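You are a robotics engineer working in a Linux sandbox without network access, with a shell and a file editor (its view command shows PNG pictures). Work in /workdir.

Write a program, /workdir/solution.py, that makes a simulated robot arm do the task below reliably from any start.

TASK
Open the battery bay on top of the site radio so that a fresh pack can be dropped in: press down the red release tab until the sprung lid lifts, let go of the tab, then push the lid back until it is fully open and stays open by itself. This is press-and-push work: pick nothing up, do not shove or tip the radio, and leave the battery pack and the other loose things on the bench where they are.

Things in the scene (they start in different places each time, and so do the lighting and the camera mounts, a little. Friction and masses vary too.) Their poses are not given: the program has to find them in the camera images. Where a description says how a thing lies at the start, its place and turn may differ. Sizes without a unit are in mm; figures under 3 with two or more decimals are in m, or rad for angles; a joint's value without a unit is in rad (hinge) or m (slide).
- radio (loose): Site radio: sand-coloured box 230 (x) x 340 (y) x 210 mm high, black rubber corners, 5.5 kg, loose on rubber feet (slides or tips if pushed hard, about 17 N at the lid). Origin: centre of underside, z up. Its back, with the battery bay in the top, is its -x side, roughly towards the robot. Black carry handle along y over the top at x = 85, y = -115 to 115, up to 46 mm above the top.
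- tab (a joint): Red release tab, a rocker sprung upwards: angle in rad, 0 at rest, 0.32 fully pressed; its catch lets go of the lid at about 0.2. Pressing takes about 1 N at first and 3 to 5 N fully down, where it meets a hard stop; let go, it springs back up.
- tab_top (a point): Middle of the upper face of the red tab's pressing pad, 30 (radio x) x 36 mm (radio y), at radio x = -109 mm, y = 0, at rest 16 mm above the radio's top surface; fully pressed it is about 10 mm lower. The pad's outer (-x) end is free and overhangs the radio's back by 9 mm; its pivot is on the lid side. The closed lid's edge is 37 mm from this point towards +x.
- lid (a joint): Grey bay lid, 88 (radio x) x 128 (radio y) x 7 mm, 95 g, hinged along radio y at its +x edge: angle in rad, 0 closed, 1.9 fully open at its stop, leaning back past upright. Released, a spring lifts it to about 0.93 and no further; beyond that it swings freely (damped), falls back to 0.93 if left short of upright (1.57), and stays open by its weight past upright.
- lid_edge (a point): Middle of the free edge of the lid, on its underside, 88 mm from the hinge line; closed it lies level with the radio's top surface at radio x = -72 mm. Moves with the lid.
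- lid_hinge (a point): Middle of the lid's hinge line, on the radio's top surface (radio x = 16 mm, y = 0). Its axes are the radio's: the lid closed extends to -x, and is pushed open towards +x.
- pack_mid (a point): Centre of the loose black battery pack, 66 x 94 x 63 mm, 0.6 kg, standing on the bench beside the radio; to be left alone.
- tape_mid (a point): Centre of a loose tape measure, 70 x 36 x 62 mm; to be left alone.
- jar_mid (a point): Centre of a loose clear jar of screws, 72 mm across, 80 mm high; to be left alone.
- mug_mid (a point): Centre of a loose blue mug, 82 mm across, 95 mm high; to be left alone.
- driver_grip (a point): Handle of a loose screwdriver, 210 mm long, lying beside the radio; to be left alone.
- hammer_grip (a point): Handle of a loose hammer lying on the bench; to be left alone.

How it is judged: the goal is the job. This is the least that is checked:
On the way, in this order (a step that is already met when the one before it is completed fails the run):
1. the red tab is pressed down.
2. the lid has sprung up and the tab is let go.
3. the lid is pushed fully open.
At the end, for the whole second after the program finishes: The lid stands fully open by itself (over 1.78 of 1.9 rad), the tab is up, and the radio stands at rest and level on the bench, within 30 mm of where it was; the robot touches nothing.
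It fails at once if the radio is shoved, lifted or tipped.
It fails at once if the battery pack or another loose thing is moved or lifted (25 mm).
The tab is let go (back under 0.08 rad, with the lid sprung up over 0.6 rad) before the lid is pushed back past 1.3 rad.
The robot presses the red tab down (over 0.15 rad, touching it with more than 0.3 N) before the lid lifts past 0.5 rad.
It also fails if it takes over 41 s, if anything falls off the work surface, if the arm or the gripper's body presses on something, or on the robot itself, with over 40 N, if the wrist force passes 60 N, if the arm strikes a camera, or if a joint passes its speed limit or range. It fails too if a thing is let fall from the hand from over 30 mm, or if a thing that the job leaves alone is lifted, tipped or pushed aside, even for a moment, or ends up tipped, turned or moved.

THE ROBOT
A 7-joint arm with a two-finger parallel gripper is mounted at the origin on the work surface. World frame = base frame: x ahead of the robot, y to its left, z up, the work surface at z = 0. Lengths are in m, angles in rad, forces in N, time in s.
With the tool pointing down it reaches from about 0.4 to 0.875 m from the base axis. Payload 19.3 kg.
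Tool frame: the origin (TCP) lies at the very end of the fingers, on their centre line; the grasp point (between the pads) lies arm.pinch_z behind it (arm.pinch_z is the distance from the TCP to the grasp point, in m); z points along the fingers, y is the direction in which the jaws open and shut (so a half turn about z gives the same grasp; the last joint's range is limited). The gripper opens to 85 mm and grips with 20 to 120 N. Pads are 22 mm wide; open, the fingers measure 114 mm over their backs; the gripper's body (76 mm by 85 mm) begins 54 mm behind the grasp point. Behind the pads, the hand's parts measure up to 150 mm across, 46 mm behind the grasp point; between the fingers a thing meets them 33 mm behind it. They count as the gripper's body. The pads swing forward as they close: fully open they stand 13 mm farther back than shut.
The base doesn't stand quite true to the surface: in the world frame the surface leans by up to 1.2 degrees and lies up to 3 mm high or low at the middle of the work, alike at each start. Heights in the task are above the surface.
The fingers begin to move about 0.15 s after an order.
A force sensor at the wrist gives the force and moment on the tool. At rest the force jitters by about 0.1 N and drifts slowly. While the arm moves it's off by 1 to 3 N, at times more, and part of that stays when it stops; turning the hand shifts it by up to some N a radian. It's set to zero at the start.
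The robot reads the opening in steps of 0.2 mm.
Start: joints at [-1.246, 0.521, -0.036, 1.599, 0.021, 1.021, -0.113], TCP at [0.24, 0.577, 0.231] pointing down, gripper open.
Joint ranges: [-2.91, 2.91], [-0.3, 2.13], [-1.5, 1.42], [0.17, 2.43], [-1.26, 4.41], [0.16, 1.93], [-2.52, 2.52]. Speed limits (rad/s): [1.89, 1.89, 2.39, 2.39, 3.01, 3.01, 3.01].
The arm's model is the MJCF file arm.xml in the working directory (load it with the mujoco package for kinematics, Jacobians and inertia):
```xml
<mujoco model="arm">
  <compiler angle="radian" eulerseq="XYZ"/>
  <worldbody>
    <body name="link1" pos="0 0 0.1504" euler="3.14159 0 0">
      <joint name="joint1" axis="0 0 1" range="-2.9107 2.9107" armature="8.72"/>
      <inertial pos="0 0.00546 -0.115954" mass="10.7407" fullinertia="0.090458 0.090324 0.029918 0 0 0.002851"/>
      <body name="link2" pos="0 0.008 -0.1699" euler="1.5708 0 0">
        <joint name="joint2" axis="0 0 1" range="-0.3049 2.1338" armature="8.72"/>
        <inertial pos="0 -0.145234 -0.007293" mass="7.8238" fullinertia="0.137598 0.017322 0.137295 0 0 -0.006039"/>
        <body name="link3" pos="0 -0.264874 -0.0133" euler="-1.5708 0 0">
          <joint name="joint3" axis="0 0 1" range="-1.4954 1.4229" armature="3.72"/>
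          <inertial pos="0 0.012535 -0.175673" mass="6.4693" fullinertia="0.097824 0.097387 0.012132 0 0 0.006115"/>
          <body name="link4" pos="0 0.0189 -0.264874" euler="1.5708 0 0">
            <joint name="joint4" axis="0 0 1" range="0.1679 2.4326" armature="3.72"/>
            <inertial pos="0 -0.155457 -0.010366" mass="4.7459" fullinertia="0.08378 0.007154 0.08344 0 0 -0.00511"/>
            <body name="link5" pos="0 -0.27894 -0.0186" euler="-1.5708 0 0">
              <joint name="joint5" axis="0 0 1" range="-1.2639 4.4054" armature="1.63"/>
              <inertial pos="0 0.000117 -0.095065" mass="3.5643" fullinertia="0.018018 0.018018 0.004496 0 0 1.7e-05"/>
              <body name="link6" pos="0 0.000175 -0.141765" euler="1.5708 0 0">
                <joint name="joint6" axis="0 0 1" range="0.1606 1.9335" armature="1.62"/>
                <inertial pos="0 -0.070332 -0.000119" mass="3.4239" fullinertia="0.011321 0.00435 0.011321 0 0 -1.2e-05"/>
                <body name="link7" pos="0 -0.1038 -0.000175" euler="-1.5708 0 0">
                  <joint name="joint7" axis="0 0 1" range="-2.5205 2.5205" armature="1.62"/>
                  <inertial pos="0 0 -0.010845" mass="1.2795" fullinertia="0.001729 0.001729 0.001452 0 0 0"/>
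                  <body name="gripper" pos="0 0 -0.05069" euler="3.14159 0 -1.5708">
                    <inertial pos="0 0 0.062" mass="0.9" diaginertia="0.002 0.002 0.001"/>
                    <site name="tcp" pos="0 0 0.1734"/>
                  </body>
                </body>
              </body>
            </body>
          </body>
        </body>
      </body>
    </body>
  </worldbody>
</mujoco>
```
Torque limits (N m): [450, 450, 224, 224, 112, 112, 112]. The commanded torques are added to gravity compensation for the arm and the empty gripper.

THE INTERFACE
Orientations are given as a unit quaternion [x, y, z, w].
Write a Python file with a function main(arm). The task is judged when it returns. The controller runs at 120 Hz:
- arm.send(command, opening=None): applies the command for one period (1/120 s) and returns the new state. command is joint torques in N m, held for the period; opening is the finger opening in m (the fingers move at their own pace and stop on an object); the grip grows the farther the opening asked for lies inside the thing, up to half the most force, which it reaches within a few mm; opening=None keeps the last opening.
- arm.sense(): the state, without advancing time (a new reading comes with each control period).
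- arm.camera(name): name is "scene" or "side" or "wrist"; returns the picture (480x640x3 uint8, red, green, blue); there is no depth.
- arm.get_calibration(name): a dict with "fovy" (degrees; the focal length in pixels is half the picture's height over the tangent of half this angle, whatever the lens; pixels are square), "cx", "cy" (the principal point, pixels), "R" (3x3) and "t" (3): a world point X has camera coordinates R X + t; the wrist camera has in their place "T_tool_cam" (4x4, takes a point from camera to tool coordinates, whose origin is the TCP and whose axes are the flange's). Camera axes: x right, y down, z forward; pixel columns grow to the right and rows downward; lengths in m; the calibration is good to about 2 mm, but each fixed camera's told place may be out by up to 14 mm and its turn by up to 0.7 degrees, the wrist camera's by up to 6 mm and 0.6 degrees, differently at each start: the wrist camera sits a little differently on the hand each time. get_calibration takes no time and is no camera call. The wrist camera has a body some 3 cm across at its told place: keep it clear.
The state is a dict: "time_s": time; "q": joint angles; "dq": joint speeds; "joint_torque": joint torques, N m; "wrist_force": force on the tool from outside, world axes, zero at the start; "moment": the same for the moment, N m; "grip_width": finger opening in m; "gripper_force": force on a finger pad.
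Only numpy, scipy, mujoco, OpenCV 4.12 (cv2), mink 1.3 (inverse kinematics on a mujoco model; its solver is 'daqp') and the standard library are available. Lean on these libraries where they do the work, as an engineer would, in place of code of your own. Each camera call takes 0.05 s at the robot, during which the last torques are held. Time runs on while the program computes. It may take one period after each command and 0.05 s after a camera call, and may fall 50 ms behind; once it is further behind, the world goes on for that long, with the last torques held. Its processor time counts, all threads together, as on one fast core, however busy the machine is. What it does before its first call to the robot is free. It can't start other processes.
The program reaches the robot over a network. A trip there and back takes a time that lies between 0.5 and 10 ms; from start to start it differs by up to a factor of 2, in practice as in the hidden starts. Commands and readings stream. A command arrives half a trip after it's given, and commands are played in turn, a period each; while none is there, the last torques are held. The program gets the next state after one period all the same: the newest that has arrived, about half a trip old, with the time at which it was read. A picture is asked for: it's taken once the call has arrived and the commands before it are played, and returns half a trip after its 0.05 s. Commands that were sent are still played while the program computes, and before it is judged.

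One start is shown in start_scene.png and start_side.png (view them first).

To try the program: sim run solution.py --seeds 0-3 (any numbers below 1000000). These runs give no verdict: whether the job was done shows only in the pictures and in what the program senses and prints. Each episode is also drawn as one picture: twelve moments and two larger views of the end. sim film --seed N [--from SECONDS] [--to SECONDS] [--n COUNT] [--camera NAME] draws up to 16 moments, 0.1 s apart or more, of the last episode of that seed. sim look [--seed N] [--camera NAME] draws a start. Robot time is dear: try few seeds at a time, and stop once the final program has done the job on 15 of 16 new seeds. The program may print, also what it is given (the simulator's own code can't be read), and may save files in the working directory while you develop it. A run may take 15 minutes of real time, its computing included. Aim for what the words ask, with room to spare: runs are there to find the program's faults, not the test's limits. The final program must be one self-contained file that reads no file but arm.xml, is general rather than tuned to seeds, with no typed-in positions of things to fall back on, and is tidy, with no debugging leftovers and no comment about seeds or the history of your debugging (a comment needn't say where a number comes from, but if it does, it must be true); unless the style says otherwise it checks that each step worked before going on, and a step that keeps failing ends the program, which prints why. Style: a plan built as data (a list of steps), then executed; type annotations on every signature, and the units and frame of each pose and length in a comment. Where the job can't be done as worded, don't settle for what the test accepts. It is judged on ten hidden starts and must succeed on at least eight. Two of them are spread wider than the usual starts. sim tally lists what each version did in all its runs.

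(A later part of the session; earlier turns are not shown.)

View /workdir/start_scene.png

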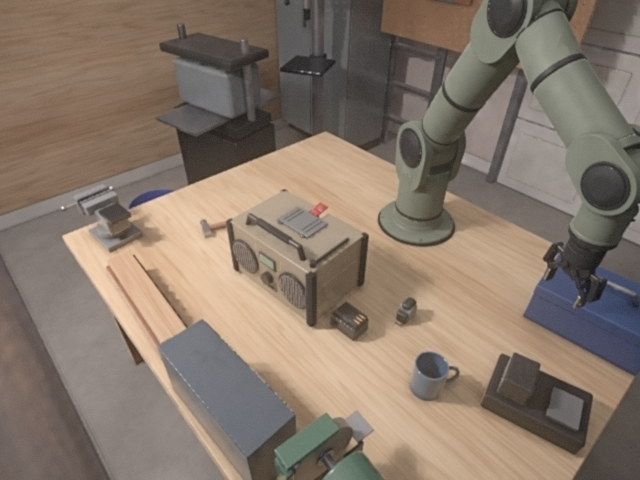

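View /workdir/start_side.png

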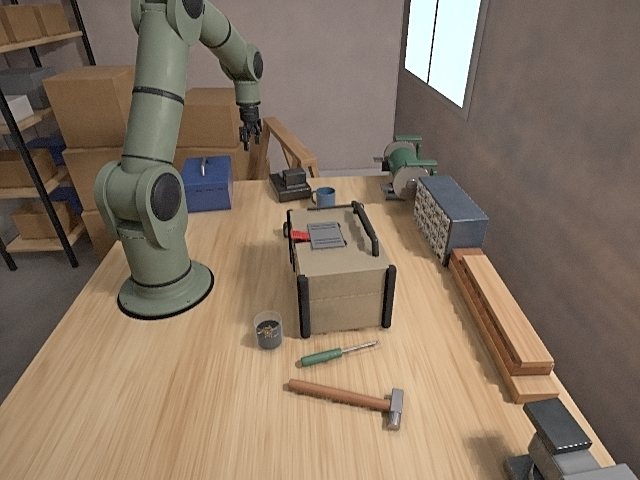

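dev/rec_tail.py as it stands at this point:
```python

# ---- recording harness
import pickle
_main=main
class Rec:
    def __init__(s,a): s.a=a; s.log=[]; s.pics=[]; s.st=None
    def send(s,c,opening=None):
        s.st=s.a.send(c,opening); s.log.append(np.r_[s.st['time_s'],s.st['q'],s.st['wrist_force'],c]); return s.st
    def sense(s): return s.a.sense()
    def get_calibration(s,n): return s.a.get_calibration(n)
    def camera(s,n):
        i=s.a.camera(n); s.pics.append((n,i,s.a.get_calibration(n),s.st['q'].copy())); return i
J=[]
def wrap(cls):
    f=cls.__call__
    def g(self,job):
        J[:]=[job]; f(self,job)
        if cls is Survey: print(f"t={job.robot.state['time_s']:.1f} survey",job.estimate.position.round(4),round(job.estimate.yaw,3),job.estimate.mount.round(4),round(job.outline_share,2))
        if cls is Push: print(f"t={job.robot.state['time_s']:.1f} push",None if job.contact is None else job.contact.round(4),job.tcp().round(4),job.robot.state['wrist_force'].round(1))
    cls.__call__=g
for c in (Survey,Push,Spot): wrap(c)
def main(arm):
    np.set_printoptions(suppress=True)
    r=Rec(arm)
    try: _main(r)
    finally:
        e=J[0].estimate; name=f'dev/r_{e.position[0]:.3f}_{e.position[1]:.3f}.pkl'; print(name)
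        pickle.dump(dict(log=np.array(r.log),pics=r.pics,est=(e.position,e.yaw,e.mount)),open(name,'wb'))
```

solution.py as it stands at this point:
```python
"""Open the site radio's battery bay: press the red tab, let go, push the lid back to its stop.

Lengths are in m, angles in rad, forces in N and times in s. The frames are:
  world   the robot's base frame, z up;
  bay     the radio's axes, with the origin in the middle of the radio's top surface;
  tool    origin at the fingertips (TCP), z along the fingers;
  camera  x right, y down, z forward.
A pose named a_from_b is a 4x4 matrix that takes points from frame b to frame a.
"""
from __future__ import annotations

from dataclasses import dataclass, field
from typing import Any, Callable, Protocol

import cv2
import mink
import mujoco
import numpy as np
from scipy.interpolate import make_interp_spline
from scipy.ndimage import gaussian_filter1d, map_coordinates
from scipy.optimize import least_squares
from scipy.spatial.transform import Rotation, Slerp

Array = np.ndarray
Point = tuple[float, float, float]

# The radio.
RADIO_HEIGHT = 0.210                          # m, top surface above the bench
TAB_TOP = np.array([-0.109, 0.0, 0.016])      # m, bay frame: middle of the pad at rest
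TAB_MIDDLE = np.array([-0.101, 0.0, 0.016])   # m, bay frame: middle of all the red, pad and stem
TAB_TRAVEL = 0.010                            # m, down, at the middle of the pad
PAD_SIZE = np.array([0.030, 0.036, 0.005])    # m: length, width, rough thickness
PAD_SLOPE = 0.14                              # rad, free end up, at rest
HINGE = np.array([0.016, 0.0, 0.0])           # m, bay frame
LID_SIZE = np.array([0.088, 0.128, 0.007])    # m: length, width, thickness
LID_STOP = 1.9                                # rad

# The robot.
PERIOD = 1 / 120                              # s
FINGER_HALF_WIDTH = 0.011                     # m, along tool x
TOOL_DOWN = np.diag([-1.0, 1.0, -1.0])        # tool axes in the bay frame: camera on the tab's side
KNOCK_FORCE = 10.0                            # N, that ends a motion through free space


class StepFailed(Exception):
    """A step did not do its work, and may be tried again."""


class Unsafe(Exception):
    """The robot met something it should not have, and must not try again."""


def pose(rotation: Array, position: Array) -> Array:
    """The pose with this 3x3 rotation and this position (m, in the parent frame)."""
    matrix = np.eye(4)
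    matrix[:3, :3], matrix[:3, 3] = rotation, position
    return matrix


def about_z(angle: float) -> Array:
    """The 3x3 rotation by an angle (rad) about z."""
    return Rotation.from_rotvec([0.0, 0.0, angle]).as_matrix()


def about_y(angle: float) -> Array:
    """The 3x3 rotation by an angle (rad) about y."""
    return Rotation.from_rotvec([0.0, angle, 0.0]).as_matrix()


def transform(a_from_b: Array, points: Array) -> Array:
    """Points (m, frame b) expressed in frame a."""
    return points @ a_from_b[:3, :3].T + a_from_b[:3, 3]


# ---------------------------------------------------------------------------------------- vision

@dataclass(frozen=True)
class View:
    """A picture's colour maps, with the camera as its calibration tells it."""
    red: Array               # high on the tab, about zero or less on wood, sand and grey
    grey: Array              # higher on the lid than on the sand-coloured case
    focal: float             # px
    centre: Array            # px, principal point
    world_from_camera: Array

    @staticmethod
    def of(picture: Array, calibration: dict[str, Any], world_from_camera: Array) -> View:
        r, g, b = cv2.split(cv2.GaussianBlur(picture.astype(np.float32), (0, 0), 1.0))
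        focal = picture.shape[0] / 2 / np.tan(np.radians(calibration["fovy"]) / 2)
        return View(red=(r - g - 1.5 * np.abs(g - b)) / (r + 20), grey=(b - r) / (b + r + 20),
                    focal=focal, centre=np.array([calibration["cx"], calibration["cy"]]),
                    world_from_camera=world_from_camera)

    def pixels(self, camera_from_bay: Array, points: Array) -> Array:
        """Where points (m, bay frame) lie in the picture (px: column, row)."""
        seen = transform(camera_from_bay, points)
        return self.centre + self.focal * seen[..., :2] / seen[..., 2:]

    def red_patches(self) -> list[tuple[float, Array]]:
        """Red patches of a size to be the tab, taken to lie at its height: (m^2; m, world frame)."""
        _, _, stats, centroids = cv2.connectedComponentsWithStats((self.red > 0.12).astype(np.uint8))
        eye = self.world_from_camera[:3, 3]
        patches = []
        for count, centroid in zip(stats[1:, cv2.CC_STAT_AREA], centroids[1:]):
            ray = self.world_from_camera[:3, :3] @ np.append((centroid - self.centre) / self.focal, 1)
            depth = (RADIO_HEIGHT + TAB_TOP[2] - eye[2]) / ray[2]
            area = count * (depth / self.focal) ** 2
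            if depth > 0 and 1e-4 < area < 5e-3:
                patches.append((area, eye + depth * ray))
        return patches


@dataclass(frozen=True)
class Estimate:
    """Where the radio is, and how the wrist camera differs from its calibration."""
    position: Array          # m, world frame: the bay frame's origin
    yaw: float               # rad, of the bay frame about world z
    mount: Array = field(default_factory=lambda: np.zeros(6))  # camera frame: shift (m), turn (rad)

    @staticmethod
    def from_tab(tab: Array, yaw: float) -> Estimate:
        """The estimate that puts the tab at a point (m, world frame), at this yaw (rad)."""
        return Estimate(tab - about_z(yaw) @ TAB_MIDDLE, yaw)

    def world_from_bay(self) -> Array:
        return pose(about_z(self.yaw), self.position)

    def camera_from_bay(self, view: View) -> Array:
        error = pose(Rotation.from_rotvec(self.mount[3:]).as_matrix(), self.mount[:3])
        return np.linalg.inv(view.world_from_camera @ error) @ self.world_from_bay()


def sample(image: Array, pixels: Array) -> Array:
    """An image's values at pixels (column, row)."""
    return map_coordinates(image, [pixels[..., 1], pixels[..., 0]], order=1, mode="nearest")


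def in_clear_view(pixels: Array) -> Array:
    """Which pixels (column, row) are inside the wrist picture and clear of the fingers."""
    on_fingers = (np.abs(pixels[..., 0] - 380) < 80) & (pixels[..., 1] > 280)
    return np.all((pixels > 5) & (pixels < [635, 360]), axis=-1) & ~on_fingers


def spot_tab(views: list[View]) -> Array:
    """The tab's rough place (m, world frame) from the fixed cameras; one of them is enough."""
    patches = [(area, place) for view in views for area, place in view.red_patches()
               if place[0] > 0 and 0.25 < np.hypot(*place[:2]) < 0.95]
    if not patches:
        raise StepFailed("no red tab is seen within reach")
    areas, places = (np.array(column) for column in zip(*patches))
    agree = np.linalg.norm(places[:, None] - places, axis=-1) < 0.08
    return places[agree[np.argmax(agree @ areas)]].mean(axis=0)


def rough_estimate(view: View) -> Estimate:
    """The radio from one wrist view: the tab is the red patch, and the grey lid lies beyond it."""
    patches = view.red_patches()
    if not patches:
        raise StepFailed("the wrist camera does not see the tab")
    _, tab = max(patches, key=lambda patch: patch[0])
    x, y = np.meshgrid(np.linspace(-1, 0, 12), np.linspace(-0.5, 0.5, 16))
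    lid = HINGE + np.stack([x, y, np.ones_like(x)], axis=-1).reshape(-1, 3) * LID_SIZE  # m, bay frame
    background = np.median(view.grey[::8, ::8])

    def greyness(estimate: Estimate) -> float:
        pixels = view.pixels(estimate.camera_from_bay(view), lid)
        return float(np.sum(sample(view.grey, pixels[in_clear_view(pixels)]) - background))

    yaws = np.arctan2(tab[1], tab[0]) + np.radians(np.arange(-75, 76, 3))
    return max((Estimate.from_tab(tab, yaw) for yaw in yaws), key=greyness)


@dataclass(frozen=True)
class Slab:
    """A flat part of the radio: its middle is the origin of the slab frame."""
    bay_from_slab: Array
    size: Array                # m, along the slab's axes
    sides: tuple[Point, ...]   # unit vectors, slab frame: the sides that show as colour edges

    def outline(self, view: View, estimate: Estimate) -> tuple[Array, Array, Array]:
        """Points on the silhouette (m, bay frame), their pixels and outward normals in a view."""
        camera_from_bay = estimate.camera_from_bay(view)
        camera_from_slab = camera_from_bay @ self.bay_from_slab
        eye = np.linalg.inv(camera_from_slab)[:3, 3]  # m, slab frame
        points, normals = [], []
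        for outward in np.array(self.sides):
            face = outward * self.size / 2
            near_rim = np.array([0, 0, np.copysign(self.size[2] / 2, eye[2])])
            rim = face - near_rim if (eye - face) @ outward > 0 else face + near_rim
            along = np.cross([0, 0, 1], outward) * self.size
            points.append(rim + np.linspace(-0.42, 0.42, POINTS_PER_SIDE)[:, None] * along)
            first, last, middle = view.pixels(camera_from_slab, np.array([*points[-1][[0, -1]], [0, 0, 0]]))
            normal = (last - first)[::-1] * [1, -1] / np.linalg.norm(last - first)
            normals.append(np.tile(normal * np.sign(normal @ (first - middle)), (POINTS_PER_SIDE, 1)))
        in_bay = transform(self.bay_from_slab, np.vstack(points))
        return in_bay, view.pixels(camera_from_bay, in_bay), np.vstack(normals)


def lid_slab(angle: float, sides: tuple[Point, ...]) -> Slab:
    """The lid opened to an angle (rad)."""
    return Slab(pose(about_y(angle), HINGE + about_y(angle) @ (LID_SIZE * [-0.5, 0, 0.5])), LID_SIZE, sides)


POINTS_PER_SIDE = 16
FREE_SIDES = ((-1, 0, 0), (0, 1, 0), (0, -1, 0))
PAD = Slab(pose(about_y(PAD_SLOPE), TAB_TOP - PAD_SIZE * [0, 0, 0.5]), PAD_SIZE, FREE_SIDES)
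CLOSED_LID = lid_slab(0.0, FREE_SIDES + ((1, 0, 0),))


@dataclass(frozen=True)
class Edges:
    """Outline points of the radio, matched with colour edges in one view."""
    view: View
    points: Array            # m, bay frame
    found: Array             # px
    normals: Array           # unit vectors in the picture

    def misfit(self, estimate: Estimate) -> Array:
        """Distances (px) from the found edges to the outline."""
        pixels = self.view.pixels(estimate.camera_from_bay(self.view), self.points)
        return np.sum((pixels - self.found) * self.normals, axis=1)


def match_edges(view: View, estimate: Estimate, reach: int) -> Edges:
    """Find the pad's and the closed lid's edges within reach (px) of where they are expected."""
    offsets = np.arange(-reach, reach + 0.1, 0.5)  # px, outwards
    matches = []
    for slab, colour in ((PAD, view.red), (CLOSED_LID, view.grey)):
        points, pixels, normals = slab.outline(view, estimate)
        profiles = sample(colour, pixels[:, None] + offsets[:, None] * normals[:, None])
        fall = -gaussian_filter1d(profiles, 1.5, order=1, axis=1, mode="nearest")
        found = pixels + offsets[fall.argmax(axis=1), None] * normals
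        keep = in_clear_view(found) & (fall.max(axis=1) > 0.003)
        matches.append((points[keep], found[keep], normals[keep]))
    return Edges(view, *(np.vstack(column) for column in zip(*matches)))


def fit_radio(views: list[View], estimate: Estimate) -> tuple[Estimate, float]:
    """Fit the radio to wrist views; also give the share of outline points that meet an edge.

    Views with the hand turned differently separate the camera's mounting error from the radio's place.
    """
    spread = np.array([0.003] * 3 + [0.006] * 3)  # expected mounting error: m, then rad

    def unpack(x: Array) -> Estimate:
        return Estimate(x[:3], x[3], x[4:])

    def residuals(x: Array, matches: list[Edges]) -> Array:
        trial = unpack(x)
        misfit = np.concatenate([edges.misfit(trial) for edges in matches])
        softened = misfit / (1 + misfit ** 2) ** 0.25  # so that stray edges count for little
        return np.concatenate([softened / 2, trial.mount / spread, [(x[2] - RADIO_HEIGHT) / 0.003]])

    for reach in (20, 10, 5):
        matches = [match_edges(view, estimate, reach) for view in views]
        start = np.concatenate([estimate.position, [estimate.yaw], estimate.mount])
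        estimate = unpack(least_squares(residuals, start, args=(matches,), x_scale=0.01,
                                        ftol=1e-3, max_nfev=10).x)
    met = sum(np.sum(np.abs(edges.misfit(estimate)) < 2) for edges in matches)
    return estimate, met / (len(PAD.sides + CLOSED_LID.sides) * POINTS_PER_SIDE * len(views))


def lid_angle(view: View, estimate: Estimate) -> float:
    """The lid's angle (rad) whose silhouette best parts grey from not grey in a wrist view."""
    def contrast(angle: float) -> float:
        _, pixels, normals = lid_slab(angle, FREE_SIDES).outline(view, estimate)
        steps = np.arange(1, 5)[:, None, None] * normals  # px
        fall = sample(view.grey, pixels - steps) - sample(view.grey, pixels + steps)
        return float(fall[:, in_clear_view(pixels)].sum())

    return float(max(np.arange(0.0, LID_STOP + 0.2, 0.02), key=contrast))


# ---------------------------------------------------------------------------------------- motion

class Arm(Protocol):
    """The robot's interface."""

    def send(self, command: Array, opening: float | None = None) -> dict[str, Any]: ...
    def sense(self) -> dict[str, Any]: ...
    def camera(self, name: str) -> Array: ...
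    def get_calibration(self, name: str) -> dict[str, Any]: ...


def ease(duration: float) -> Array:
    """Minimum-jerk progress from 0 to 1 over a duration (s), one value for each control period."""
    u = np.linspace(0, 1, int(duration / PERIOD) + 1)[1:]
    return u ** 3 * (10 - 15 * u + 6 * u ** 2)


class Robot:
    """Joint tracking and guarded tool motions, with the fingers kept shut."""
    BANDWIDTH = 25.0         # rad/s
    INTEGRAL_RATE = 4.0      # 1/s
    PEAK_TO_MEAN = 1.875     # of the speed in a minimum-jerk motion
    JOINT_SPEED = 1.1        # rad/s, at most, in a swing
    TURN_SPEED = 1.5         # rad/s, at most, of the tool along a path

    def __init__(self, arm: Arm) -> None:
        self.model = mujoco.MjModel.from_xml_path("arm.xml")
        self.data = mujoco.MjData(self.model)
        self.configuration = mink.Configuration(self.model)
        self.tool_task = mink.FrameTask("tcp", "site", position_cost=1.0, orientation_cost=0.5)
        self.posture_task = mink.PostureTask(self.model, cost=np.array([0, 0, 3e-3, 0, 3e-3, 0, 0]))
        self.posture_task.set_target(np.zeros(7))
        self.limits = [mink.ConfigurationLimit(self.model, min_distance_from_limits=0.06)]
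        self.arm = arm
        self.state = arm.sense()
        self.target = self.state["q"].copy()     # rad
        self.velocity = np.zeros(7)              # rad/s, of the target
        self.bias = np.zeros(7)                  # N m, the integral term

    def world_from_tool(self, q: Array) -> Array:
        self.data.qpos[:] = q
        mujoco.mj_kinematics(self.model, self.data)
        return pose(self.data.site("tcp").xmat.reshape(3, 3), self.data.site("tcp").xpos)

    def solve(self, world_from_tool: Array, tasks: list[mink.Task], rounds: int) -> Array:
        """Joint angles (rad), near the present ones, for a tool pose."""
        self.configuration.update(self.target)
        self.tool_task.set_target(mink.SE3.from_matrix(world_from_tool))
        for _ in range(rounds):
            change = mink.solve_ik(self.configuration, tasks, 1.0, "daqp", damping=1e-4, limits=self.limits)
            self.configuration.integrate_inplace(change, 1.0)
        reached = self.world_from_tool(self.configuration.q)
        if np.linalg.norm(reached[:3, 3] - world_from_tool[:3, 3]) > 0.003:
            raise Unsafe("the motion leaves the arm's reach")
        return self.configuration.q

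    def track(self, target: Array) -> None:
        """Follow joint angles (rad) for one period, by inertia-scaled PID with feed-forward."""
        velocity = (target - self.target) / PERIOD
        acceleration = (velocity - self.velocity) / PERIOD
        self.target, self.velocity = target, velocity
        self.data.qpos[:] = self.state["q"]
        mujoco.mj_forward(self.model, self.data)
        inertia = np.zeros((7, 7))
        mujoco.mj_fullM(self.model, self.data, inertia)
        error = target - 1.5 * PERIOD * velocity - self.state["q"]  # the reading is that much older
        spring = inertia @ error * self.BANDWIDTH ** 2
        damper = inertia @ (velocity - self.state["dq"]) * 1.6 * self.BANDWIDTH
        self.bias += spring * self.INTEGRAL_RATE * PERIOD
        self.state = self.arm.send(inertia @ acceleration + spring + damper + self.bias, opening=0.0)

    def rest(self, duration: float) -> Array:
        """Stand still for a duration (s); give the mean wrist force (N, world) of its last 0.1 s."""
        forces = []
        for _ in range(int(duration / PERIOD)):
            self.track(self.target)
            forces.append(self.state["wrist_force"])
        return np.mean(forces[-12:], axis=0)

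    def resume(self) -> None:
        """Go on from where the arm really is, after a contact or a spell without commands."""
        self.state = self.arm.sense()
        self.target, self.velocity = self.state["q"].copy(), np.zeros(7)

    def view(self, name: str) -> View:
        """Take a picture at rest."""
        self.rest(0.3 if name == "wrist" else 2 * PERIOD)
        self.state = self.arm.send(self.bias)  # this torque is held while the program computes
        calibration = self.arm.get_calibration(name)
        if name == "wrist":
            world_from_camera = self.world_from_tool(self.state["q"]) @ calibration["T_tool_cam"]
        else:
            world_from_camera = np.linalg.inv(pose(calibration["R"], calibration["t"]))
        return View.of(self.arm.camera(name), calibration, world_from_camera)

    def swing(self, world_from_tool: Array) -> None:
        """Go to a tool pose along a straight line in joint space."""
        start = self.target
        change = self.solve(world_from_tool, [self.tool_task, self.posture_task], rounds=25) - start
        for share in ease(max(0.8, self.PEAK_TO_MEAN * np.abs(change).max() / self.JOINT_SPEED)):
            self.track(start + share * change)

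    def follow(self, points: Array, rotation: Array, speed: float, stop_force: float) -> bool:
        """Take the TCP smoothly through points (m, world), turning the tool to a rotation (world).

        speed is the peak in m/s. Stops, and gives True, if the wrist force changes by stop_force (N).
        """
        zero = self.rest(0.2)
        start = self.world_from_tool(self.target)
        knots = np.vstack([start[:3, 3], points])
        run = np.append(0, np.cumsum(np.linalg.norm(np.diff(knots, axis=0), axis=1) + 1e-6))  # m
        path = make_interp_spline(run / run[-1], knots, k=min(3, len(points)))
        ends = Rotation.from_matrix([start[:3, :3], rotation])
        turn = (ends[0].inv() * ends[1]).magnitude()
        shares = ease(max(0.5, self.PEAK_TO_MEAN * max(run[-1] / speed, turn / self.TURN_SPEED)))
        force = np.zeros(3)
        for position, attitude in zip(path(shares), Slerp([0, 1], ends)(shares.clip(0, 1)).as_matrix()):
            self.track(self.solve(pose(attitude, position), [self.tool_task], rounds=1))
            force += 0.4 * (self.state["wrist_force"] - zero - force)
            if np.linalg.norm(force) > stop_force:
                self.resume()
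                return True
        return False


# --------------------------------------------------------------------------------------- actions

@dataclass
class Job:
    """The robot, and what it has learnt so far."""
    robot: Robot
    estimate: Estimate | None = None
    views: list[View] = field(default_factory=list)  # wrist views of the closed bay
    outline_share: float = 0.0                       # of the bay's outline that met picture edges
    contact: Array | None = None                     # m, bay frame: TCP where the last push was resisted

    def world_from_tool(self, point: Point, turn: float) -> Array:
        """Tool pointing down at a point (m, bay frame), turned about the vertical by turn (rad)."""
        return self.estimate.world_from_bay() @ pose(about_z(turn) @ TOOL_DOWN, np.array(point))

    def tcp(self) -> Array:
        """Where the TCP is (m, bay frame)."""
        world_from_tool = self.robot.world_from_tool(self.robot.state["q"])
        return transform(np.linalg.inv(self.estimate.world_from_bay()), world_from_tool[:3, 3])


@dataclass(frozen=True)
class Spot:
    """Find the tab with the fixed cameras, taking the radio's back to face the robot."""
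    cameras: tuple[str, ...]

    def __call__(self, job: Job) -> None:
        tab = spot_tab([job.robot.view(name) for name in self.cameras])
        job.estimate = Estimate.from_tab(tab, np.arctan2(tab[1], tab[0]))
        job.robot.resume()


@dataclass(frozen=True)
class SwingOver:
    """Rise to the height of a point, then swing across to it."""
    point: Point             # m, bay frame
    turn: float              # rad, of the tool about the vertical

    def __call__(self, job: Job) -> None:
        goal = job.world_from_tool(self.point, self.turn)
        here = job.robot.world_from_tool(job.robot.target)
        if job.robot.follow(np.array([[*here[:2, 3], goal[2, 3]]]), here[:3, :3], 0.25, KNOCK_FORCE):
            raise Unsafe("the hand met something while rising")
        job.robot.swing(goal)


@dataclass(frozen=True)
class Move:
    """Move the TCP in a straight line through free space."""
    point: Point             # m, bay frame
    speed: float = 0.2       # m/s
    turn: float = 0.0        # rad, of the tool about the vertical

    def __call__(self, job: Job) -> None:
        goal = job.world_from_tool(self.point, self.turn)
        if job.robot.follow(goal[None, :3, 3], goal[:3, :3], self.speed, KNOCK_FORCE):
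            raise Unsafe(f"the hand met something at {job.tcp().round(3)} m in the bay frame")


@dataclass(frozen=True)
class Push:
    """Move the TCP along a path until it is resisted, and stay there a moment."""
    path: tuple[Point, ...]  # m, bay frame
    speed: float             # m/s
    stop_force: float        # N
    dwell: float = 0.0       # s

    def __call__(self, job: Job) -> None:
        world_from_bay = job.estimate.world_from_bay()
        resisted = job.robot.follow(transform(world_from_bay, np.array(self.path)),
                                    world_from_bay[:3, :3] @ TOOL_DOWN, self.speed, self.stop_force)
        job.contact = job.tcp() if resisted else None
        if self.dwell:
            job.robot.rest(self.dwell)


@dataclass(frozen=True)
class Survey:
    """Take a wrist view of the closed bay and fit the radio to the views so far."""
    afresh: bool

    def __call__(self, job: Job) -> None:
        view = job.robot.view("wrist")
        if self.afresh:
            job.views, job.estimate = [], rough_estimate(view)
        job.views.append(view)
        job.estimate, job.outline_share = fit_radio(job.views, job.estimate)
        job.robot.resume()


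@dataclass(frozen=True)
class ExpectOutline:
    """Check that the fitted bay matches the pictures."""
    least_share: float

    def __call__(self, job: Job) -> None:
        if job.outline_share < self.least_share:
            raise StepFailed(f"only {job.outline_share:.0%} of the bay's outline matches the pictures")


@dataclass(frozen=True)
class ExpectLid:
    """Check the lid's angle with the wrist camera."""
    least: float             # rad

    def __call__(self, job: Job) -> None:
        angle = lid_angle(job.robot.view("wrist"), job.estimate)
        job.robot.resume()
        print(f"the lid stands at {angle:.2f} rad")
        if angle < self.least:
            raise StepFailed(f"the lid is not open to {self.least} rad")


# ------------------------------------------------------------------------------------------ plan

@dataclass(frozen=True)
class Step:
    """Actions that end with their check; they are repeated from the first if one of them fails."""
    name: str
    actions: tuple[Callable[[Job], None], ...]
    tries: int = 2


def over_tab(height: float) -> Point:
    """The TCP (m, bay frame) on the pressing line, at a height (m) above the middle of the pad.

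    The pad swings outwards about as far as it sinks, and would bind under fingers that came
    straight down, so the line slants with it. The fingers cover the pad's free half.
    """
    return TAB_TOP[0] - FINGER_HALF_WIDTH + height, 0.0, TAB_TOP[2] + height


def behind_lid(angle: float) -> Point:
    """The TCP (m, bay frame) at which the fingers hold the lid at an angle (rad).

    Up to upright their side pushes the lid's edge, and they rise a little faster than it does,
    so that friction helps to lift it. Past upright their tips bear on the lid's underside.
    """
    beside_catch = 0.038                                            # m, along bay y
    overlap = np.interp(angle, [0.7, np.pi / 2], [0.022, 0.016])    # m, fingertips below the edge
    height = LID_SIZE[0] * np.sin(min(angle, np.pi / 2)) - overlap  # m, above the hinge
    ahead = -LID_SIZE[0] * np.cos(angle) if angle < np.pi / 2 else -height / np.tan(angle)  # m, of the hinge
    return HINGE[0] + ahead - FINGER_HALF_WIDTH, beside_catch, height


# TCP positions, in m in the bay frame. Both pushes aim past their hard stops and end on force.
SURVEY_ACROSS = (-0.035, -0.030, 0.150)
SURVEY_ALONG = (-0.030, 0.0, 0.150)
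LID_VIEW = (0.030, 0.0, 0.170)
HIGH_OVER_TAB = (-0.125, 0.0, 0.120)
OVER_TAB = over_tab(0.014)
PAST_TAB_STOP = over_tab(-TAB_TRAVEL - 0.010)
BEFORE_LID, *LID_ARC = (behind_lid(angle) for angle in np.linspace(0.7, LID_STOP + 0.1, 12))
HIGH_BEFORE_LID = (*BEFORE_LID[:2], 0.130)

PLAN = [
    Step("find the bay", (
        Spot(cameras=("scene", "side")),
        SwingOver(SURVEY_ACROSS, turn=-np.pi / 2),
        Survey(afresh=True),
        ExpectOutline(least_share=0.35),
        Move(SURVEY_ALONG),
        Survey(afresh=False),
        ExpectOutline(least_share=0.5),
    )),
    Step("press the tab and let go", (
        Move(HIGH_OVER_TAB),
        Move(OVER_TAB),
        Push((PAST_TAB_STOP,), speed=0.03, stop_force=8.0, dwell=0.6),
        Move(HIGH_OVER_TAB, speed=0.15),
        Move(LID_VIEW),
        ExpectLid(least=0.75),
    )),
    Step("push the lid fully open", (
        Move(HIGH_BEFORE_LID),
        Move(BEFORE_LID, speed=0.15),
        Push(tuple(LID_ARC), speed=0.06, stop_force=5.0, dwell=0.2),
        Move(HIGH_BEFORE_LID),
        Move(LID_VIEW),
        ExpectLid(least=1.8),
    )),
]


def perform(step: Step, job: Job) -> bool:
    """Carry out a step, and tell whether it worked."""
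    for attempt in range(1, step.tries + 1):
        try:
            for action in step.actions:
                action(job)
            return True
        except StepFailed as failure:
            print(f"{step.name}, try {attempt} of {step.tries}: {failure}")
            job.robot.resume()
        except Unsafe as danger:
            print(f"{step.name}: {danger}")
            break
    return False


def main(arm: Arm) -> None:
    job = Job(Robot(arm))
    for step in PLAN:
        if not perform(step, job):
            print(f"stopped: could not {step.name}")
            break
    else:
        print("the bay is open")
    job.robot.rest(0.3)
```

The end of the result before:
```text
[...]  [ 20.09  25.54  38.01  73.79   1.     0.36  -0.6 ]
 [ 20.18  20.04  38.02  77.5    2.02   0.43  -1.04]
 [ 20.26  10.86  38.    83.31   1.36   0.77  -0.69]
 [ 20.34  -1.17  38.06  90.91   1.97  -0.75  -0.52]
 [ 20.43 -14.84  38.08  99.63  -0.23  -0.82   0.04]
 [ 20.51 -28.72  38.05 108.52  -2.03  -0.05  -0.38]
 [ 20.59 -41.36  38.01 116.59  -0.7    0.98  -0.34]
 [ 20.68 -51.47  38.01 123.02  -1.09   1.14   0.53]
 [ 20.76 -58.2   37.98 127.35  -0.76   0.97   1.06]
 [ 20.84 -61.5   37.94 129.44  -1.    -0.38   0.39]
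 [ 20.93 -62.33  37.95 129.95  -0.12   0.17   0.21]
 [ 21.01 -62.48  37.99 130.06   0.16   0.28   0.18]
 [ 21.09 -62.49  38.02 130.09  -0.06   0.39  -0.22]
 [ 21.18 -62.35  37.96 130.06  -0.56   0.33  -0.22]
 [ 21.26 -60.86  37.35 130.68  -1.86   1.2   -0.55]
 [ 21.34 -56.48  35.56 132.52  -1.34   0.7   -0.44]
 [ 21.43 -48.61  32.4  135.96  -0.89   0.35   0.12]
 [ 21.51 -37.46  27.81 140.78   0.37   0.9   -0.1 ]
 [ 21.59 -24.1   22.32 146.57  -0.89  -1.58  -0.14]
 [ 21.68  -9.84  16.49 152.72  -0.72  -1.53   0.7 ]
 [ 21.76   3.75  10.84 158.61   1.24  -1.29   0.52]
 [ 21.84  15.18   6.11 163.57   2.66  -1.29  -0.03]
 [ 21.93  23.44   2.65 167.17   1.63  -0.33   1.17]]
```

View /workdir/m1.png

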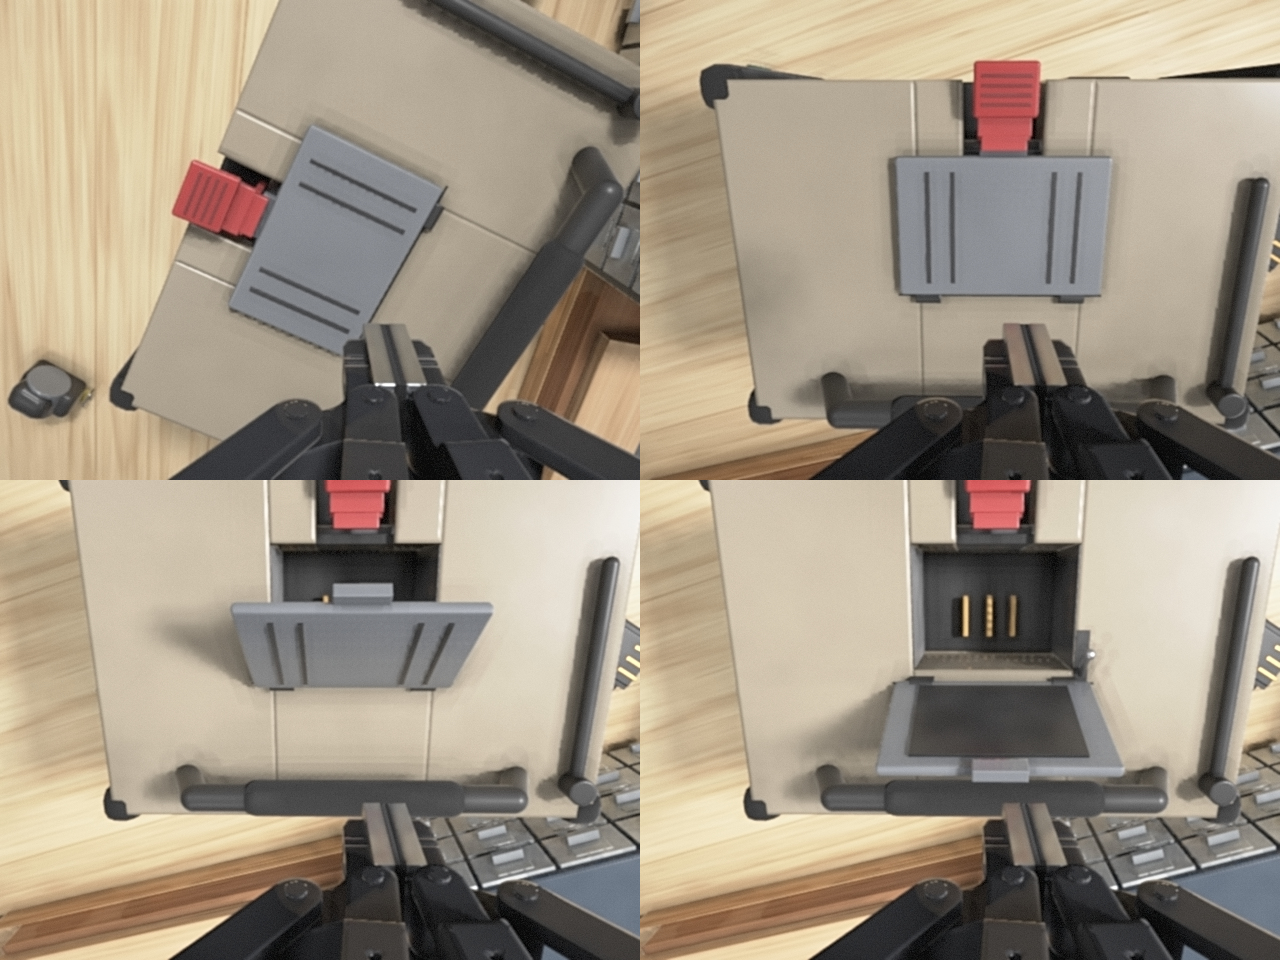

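```bash
cd /workdir; python - <<'E'
s=open('solution.py').read()
def rep(a,b):
    global s
    assert a in s,a; s=s.replace(a,b)
rep("KNOCK_FORCE = 10.0","KNOCK_FORCE = 14.0")
rep('''the integral term
''','''the integral term
        self.force_zero = np.zeros(3)            # N, world frame: the reading when touching nothing
        self.touching = False                    # whether the last motion ended on force
''')
rep('''        zero = self.rest(0.2)
''','''        if not self.touching:
            self.force_zero = self.rest(0.2)
        self.touching = False
''')
rep('"wrist_force"] - zero - force','"wrist_force"] - self.force_zero - force')
rep('''                self.resume()
                return True
        return False
''','''                self.touching = True
                self.resume()
                break
        return self.touching
''')
rep("    contact: Array | None = None                     # m, bay frame: TCP where the last push was resisted\n","")
rep('''        resisted = job.robot.follow(transform(world_from_bay, np.array(self.path)),
                                    world_from_bay[:3, :3] @ TOOL_DOWN, self.speed, self.stop_force)
        job.contact = job.tcp() if resisted else None
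        if self.dwell:
            job.robot.rest(self.dwell)
''','''        job.robot.follow(transform(world_from_bay, np.array(self.path)),
                         world_from_bay[:3, :3] @ TOOL_DOWN, self.speed, self.stop_force)
        job.robot.rest(self.dwell)
''')
rep("    dwell: float = 0.0       # s","    dwell: float             # s")
rep("stop_force=8.0, dwell=0.6","stop_force=8.0, dwell=0.7")
rep("stop_force=5.0, dwell=0.2","stop_force=5.0, dwell=0.1")
open('solution.py','w').write(s)
t=open('dev/rec_tail.py').read().replace("None if job.contact is None else job.contact.round(4)","job.robot.touching")
open('dev/rec_tail.py','w').write(t)
E
cat > dev/reach.py <<'E'
import sys; sys.path.insert(0,'.')
from solution import *
import itertools
np.set_printoptions(precision=2,suppress=True,linewidth=200)
class A:
    def sense(s): return dict(q=np.array([-1.246, 0.521, -0.036, 1.599, 0.021, 1.021, -0.113]),wrist_force=np.zeros(3))
class R(Robot):
    def track(s,t):
        s.vmax=np.maximum(s.vmax,abs(t-s.target)/PERIOD/[1.89,1.89,2.39,2.39,3.01,3.01,3.01]); s.target=t; s.state['q']=t; s.n+=1; s.Q.append(t)
for x,y,yaw in itertools.product((.5,.56,.8),(-.25,0,.28),(-.6,.6)):
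    r=R(A()); r.vmax=np.zeros(7); r.n=0; r.Q=[]; j=Job(r); e=Estimate(np.array([x,y,.21]),yaw)
    tab=transform(e.world_from_bay(),TAB_MIDDLE); j.estimate=Estimate.from_tab(tab,np.arctan2(tab[1],tab[0])); err=''
    try:
        for st in PLAN:
            for a in st.actions:
                if isinstance(a,Survey): j.estimate=e
                if isinstance(a,(SwingOver,Move,Push)): a(j)
    except Unsafe as u: err=str(a)
    Q=np.array(r.Q); print(x,y,yaw,round(r.n/120,1),r.vmax.max().round(2),Q.min(0),Q.max(0),err)
E
python dev/reach.py
```

```text
0.5 -0.25 -0.6 24.1 0.58 [-1.25  0.11 -0.1   1.42 -0.04  0.78 -0.11] [0.41 0.52 0.15 2.13 0.04 1.31 1.33] 
0.5 -0.25 0.6 26.2 0.6 [-1.25  0.3  -0.92  1.42 -0.06  0.95 -0.11] [1.26 0.52 0.16 1.91 0.42 1.38 2.46] 
0.5 0 -0.6 22.5 0.58 [-1.25  0.05 -0.06  1.42 -0.02  0.76 -0.11] [-0.13  0.52  0.1   2.2   0.02  1.29  0.91] 
0.5 0 0.6 24.8 0.58 [-1.25  0.05 -0.21  1.42 -0.02  0.76 -0.11] [0.16 0.52 0.13 2.19 0.07 1.29 2.19] 
0.5 0.28 -0.6 21.2 0.58 [-1.25  0.27 -0.06  1.42 -0.02  0.86 -0.11] [-0.58  0.52  0.04  1.89  0.03  1.3   0.41] 
0.5 0.28 0.6 23.0 0.58 [-1.25  0.14 -0.25  1.42 -0.02  0.79 -0.11] [-0.41  0.52  0.06  2.1   0.11  1.33  1.51] 
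0.56 -0.25 -0.6 24.0 0.58 [-1.25  0.21 -0.15  1.34 -0.05  0.82 -0.11] [0.4  0.53 0.14 2.   0.07 1.36 1.27] 
0.56 -0.25 0.6 26.1 0.58 [-1.25  0.36 -0.66  1.35 -0.06  0.95 -0.11] [0.98 0.52 0.14 1.8  0.33 1.4  2.46] 
0.56 0 -0.6 22.6 0.58 [-1.25  0.16 -0.09  1.42 -0.03  0.8  -0.11] [-0.07  0.52  0.1   2.06  0.04  1.3   0.9 ] 
0.56 0 0.6 24.7 0.58 [-1.25  0.16 -0.31  1.42 -0.04  0.81 -0.11] [0.26 0.52 0.12 2.06 0.13 1.32 2.15] 
0.56 0.28 -0.6 21.3 0.58 [-1.25  0.35 -0.07  1.34 -0.02  0.91 -0.11] [-0.51  0.57  0.04  1.77  0.04  1.35  0.46] 
0.56 0.28 0.6 23.2 0.58 [-1.25  0.24 -0.3   1.29 -0.02  0.84 -0.11] [-0.31  0.55  0.06  1.97  0.15  1.39  1.55] 
0.8 -0.25 -0.6 23.8 1.11 [-1.25  0.42 -0.17  0.23 -0.52  1.02 -0.11] [0.27 1.09 0.56 1.6  0.12 1.87 1.29] 
0.8 -0.25 0.6 25.7 0.58 [-1.25  0.42 -0.35  0.3  -0.07  1.02 -0.11] [0.55 1.01 0.08 1.6  0.26 1.84 2.4 ] 
0.8 0 -0.6 22.8 0.58 [-1.25  0.42 -0.14  0.59 -0.05  1.02 -0.11] [-0.02  0.95  0.07  1.6   0.1   1.69  0.89] 
0.8 0 0.6 24.8 0.58 [-1.25  0.42 -0.39  0.58 -0.05  1.02 -0.11] [0.26 0.88 0.08 1.6  0.27 1.71 2.03] 
0.8 0.28 -0.6 22.2 0.73 [-1.25  0.42 -0.07  0.23 -0.4   1.02 -0.11] [-0.38  1.17  0.44  1.6   0.05  1.87  0.65] 
0.8 0.28 0.6 14.5 1.66 [-1.25  0.42 -0.3   0.23 -0.04  1.02 -0.11] [-0.2   1.05  0.05  1.6   0.21  1.87  1.74] Move(point=(0.03, 0.0, 0.17), speed=0.2, turn=0.0)
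```

```bash
cd /workdir; mkdir -p dev/old; mv dev/r_* dev/old; cat solution.py dev/rec_tail.py > dev/rec.py; sim run dev/rec.py --seeds 3-6
cat > dev/mont.py <<'E'
import sys,pickle,cv2,numpy as np
R=[]
for f in sys.argv[1:]:
    I=[cv2.resize(p[1][...,::-1],(480,360)) for p in pickle.load(open(f,'rb'))['pics'] if p[0]=='wrist']
    I=(I+[I[0]*0]*4)[:4]; R.append(np.hstack(I))
cv2.imwrite('m1.png',np.vstack(R))
E
python dev/mont.py $(ls -tr dev/r_*)
```

View /workdir/m1.png

```text
seed 3: ran (25.41 s, 0.05 s of it while the program computed)
  peaks (forces smoothed over 0.04 s; joint_speed as a share of its limit): {'wrist_N': 8.66, 'joint_speed': 0.58}
  printed:
    t=4.0 survey [ 0.6507 -0.1086  0.2123] 0.044 [ 0.     -0.0007  0.0022 -0.      0.0004  0.0001] 0.85
    t=6.8 survey [ 0.651  -0.108   0.2123] 0.045 [ 0.     -0.001   0.0021  0.0009  0.001   0.0003] 0.76
    t=12.0 push True [-0.1343 -0.      0.0013] [2.3 0.3 7.5]
    the lid stands at 0.90 rad
    t=21.2 push True [0.0282 0.038  0.0719] [-3.2  0.2  0.4]
    the lid stands at 1.88 rad
    the bay is open
    dev/r_0.651_-0.108.pkl
seed 4: ran (24.62 s, 0.09 s of it while the program computed)
  peaks (forces smoothed over 0.04 s; joint_speed as a share of its limit): {'wrist_N': 10.0, 'joint_speed': 0.58}
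  printed:
    t=3.9 survey [ 0.6787 -0.1095  0.2081] -0.172 [-0.      0.0006 -0.0018 -0.0019 -0.0008 -0.0003] 0.89
    t=6.4 survey [ 0.6791 -0.1087  0.2082] -0.17 [ 0.0003  0.0002 -0.0019 -0.0005 -0.0008 -0.0003] 0.83
    t=11.3 push True [-0.1284  0.      0.0074] [ 3.6 -0.8  9.4]
    the lid stands at 0.90 rad
    t=20.5 push True [0.0276 0.038  0.0719] [-2.4  0.3  1.1]
    the lid stands at 1.88 rad
    the bay is open
    dev/r_0.679_-0.109.pkl
seed 5: ran (23.52 s, 0.05 s of it while the program computed)
  peaks (forces smoothed over 0.04 s; joint_speed as a share of its limit): {'wrist_N': 9.13, 'joint_speed': 0.58}
  printed:
    t=3.1 survey [0.593  0.1751 0.2098] 0.041 [ 0.      0.0001 -0.0002 -0.0007 -0.0009 -0.0003] 0.75
    t=5.2 survey [0.5927 0.1715 0.2099] 0.04 [-0.0012  0.0024  0.0007 -0.0033 -0.0016 -0.    ] 0.71
    t=10.2 push True [-0.1305  0.0001  0.0052] [ 2.9 -1.3  8.4]
    the lid stands at 0.90 rad
    t=19.3 push True [0.027  0.038  0.0719] [-3.  -0.8  0.9]
    the lid stands at 1.86 rad
    the bay is open
    dev/r_0.593_0.172.pkl
seed 6: ran (23.94 s, 0.05 s of it while the program computed)
  peaks (forces smoothed over 0.04 s; joint_speed as a share of its limit): {'wrist_N': 8.76, 'joint_speed': 0.58}
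  printed:
    t=3.3 survey [0.666  0.0798 0.2134] -0.207 [ 0.     -0.001   0.0032 -0.0004 -0.0015 -0.0005] 0.83
    t=5.4 survey [0.6647 0.0813 0.2131] -0.206 [-0.001  -0.0021  0.0026  0.0012 -0.0014 -0.0001] 0.79
    t=10.5 push True [-0.1334  0.0001  0.0024] [ 1.9 -0.7  8.5]
    the lid stands at 0.90 rad
    t=19.8 push True [0.0289 0.038  0.0719] [-3.7  0.1  1.2]
    the lid stands at 1.88 rad
    the bay is open
    dev/r_0.665_0.081.pkl
seed 3 drawn, picture: /workdir/pics/film_11_3.png
seed 4 drawn, picture: /workdir/pics/film_11_4.png
seed 5 drawn, picture: /workdir/pics/film_11_5.png
seed 6 drawn, picture: /workdir/pics/film_11_6.png
4 run
```

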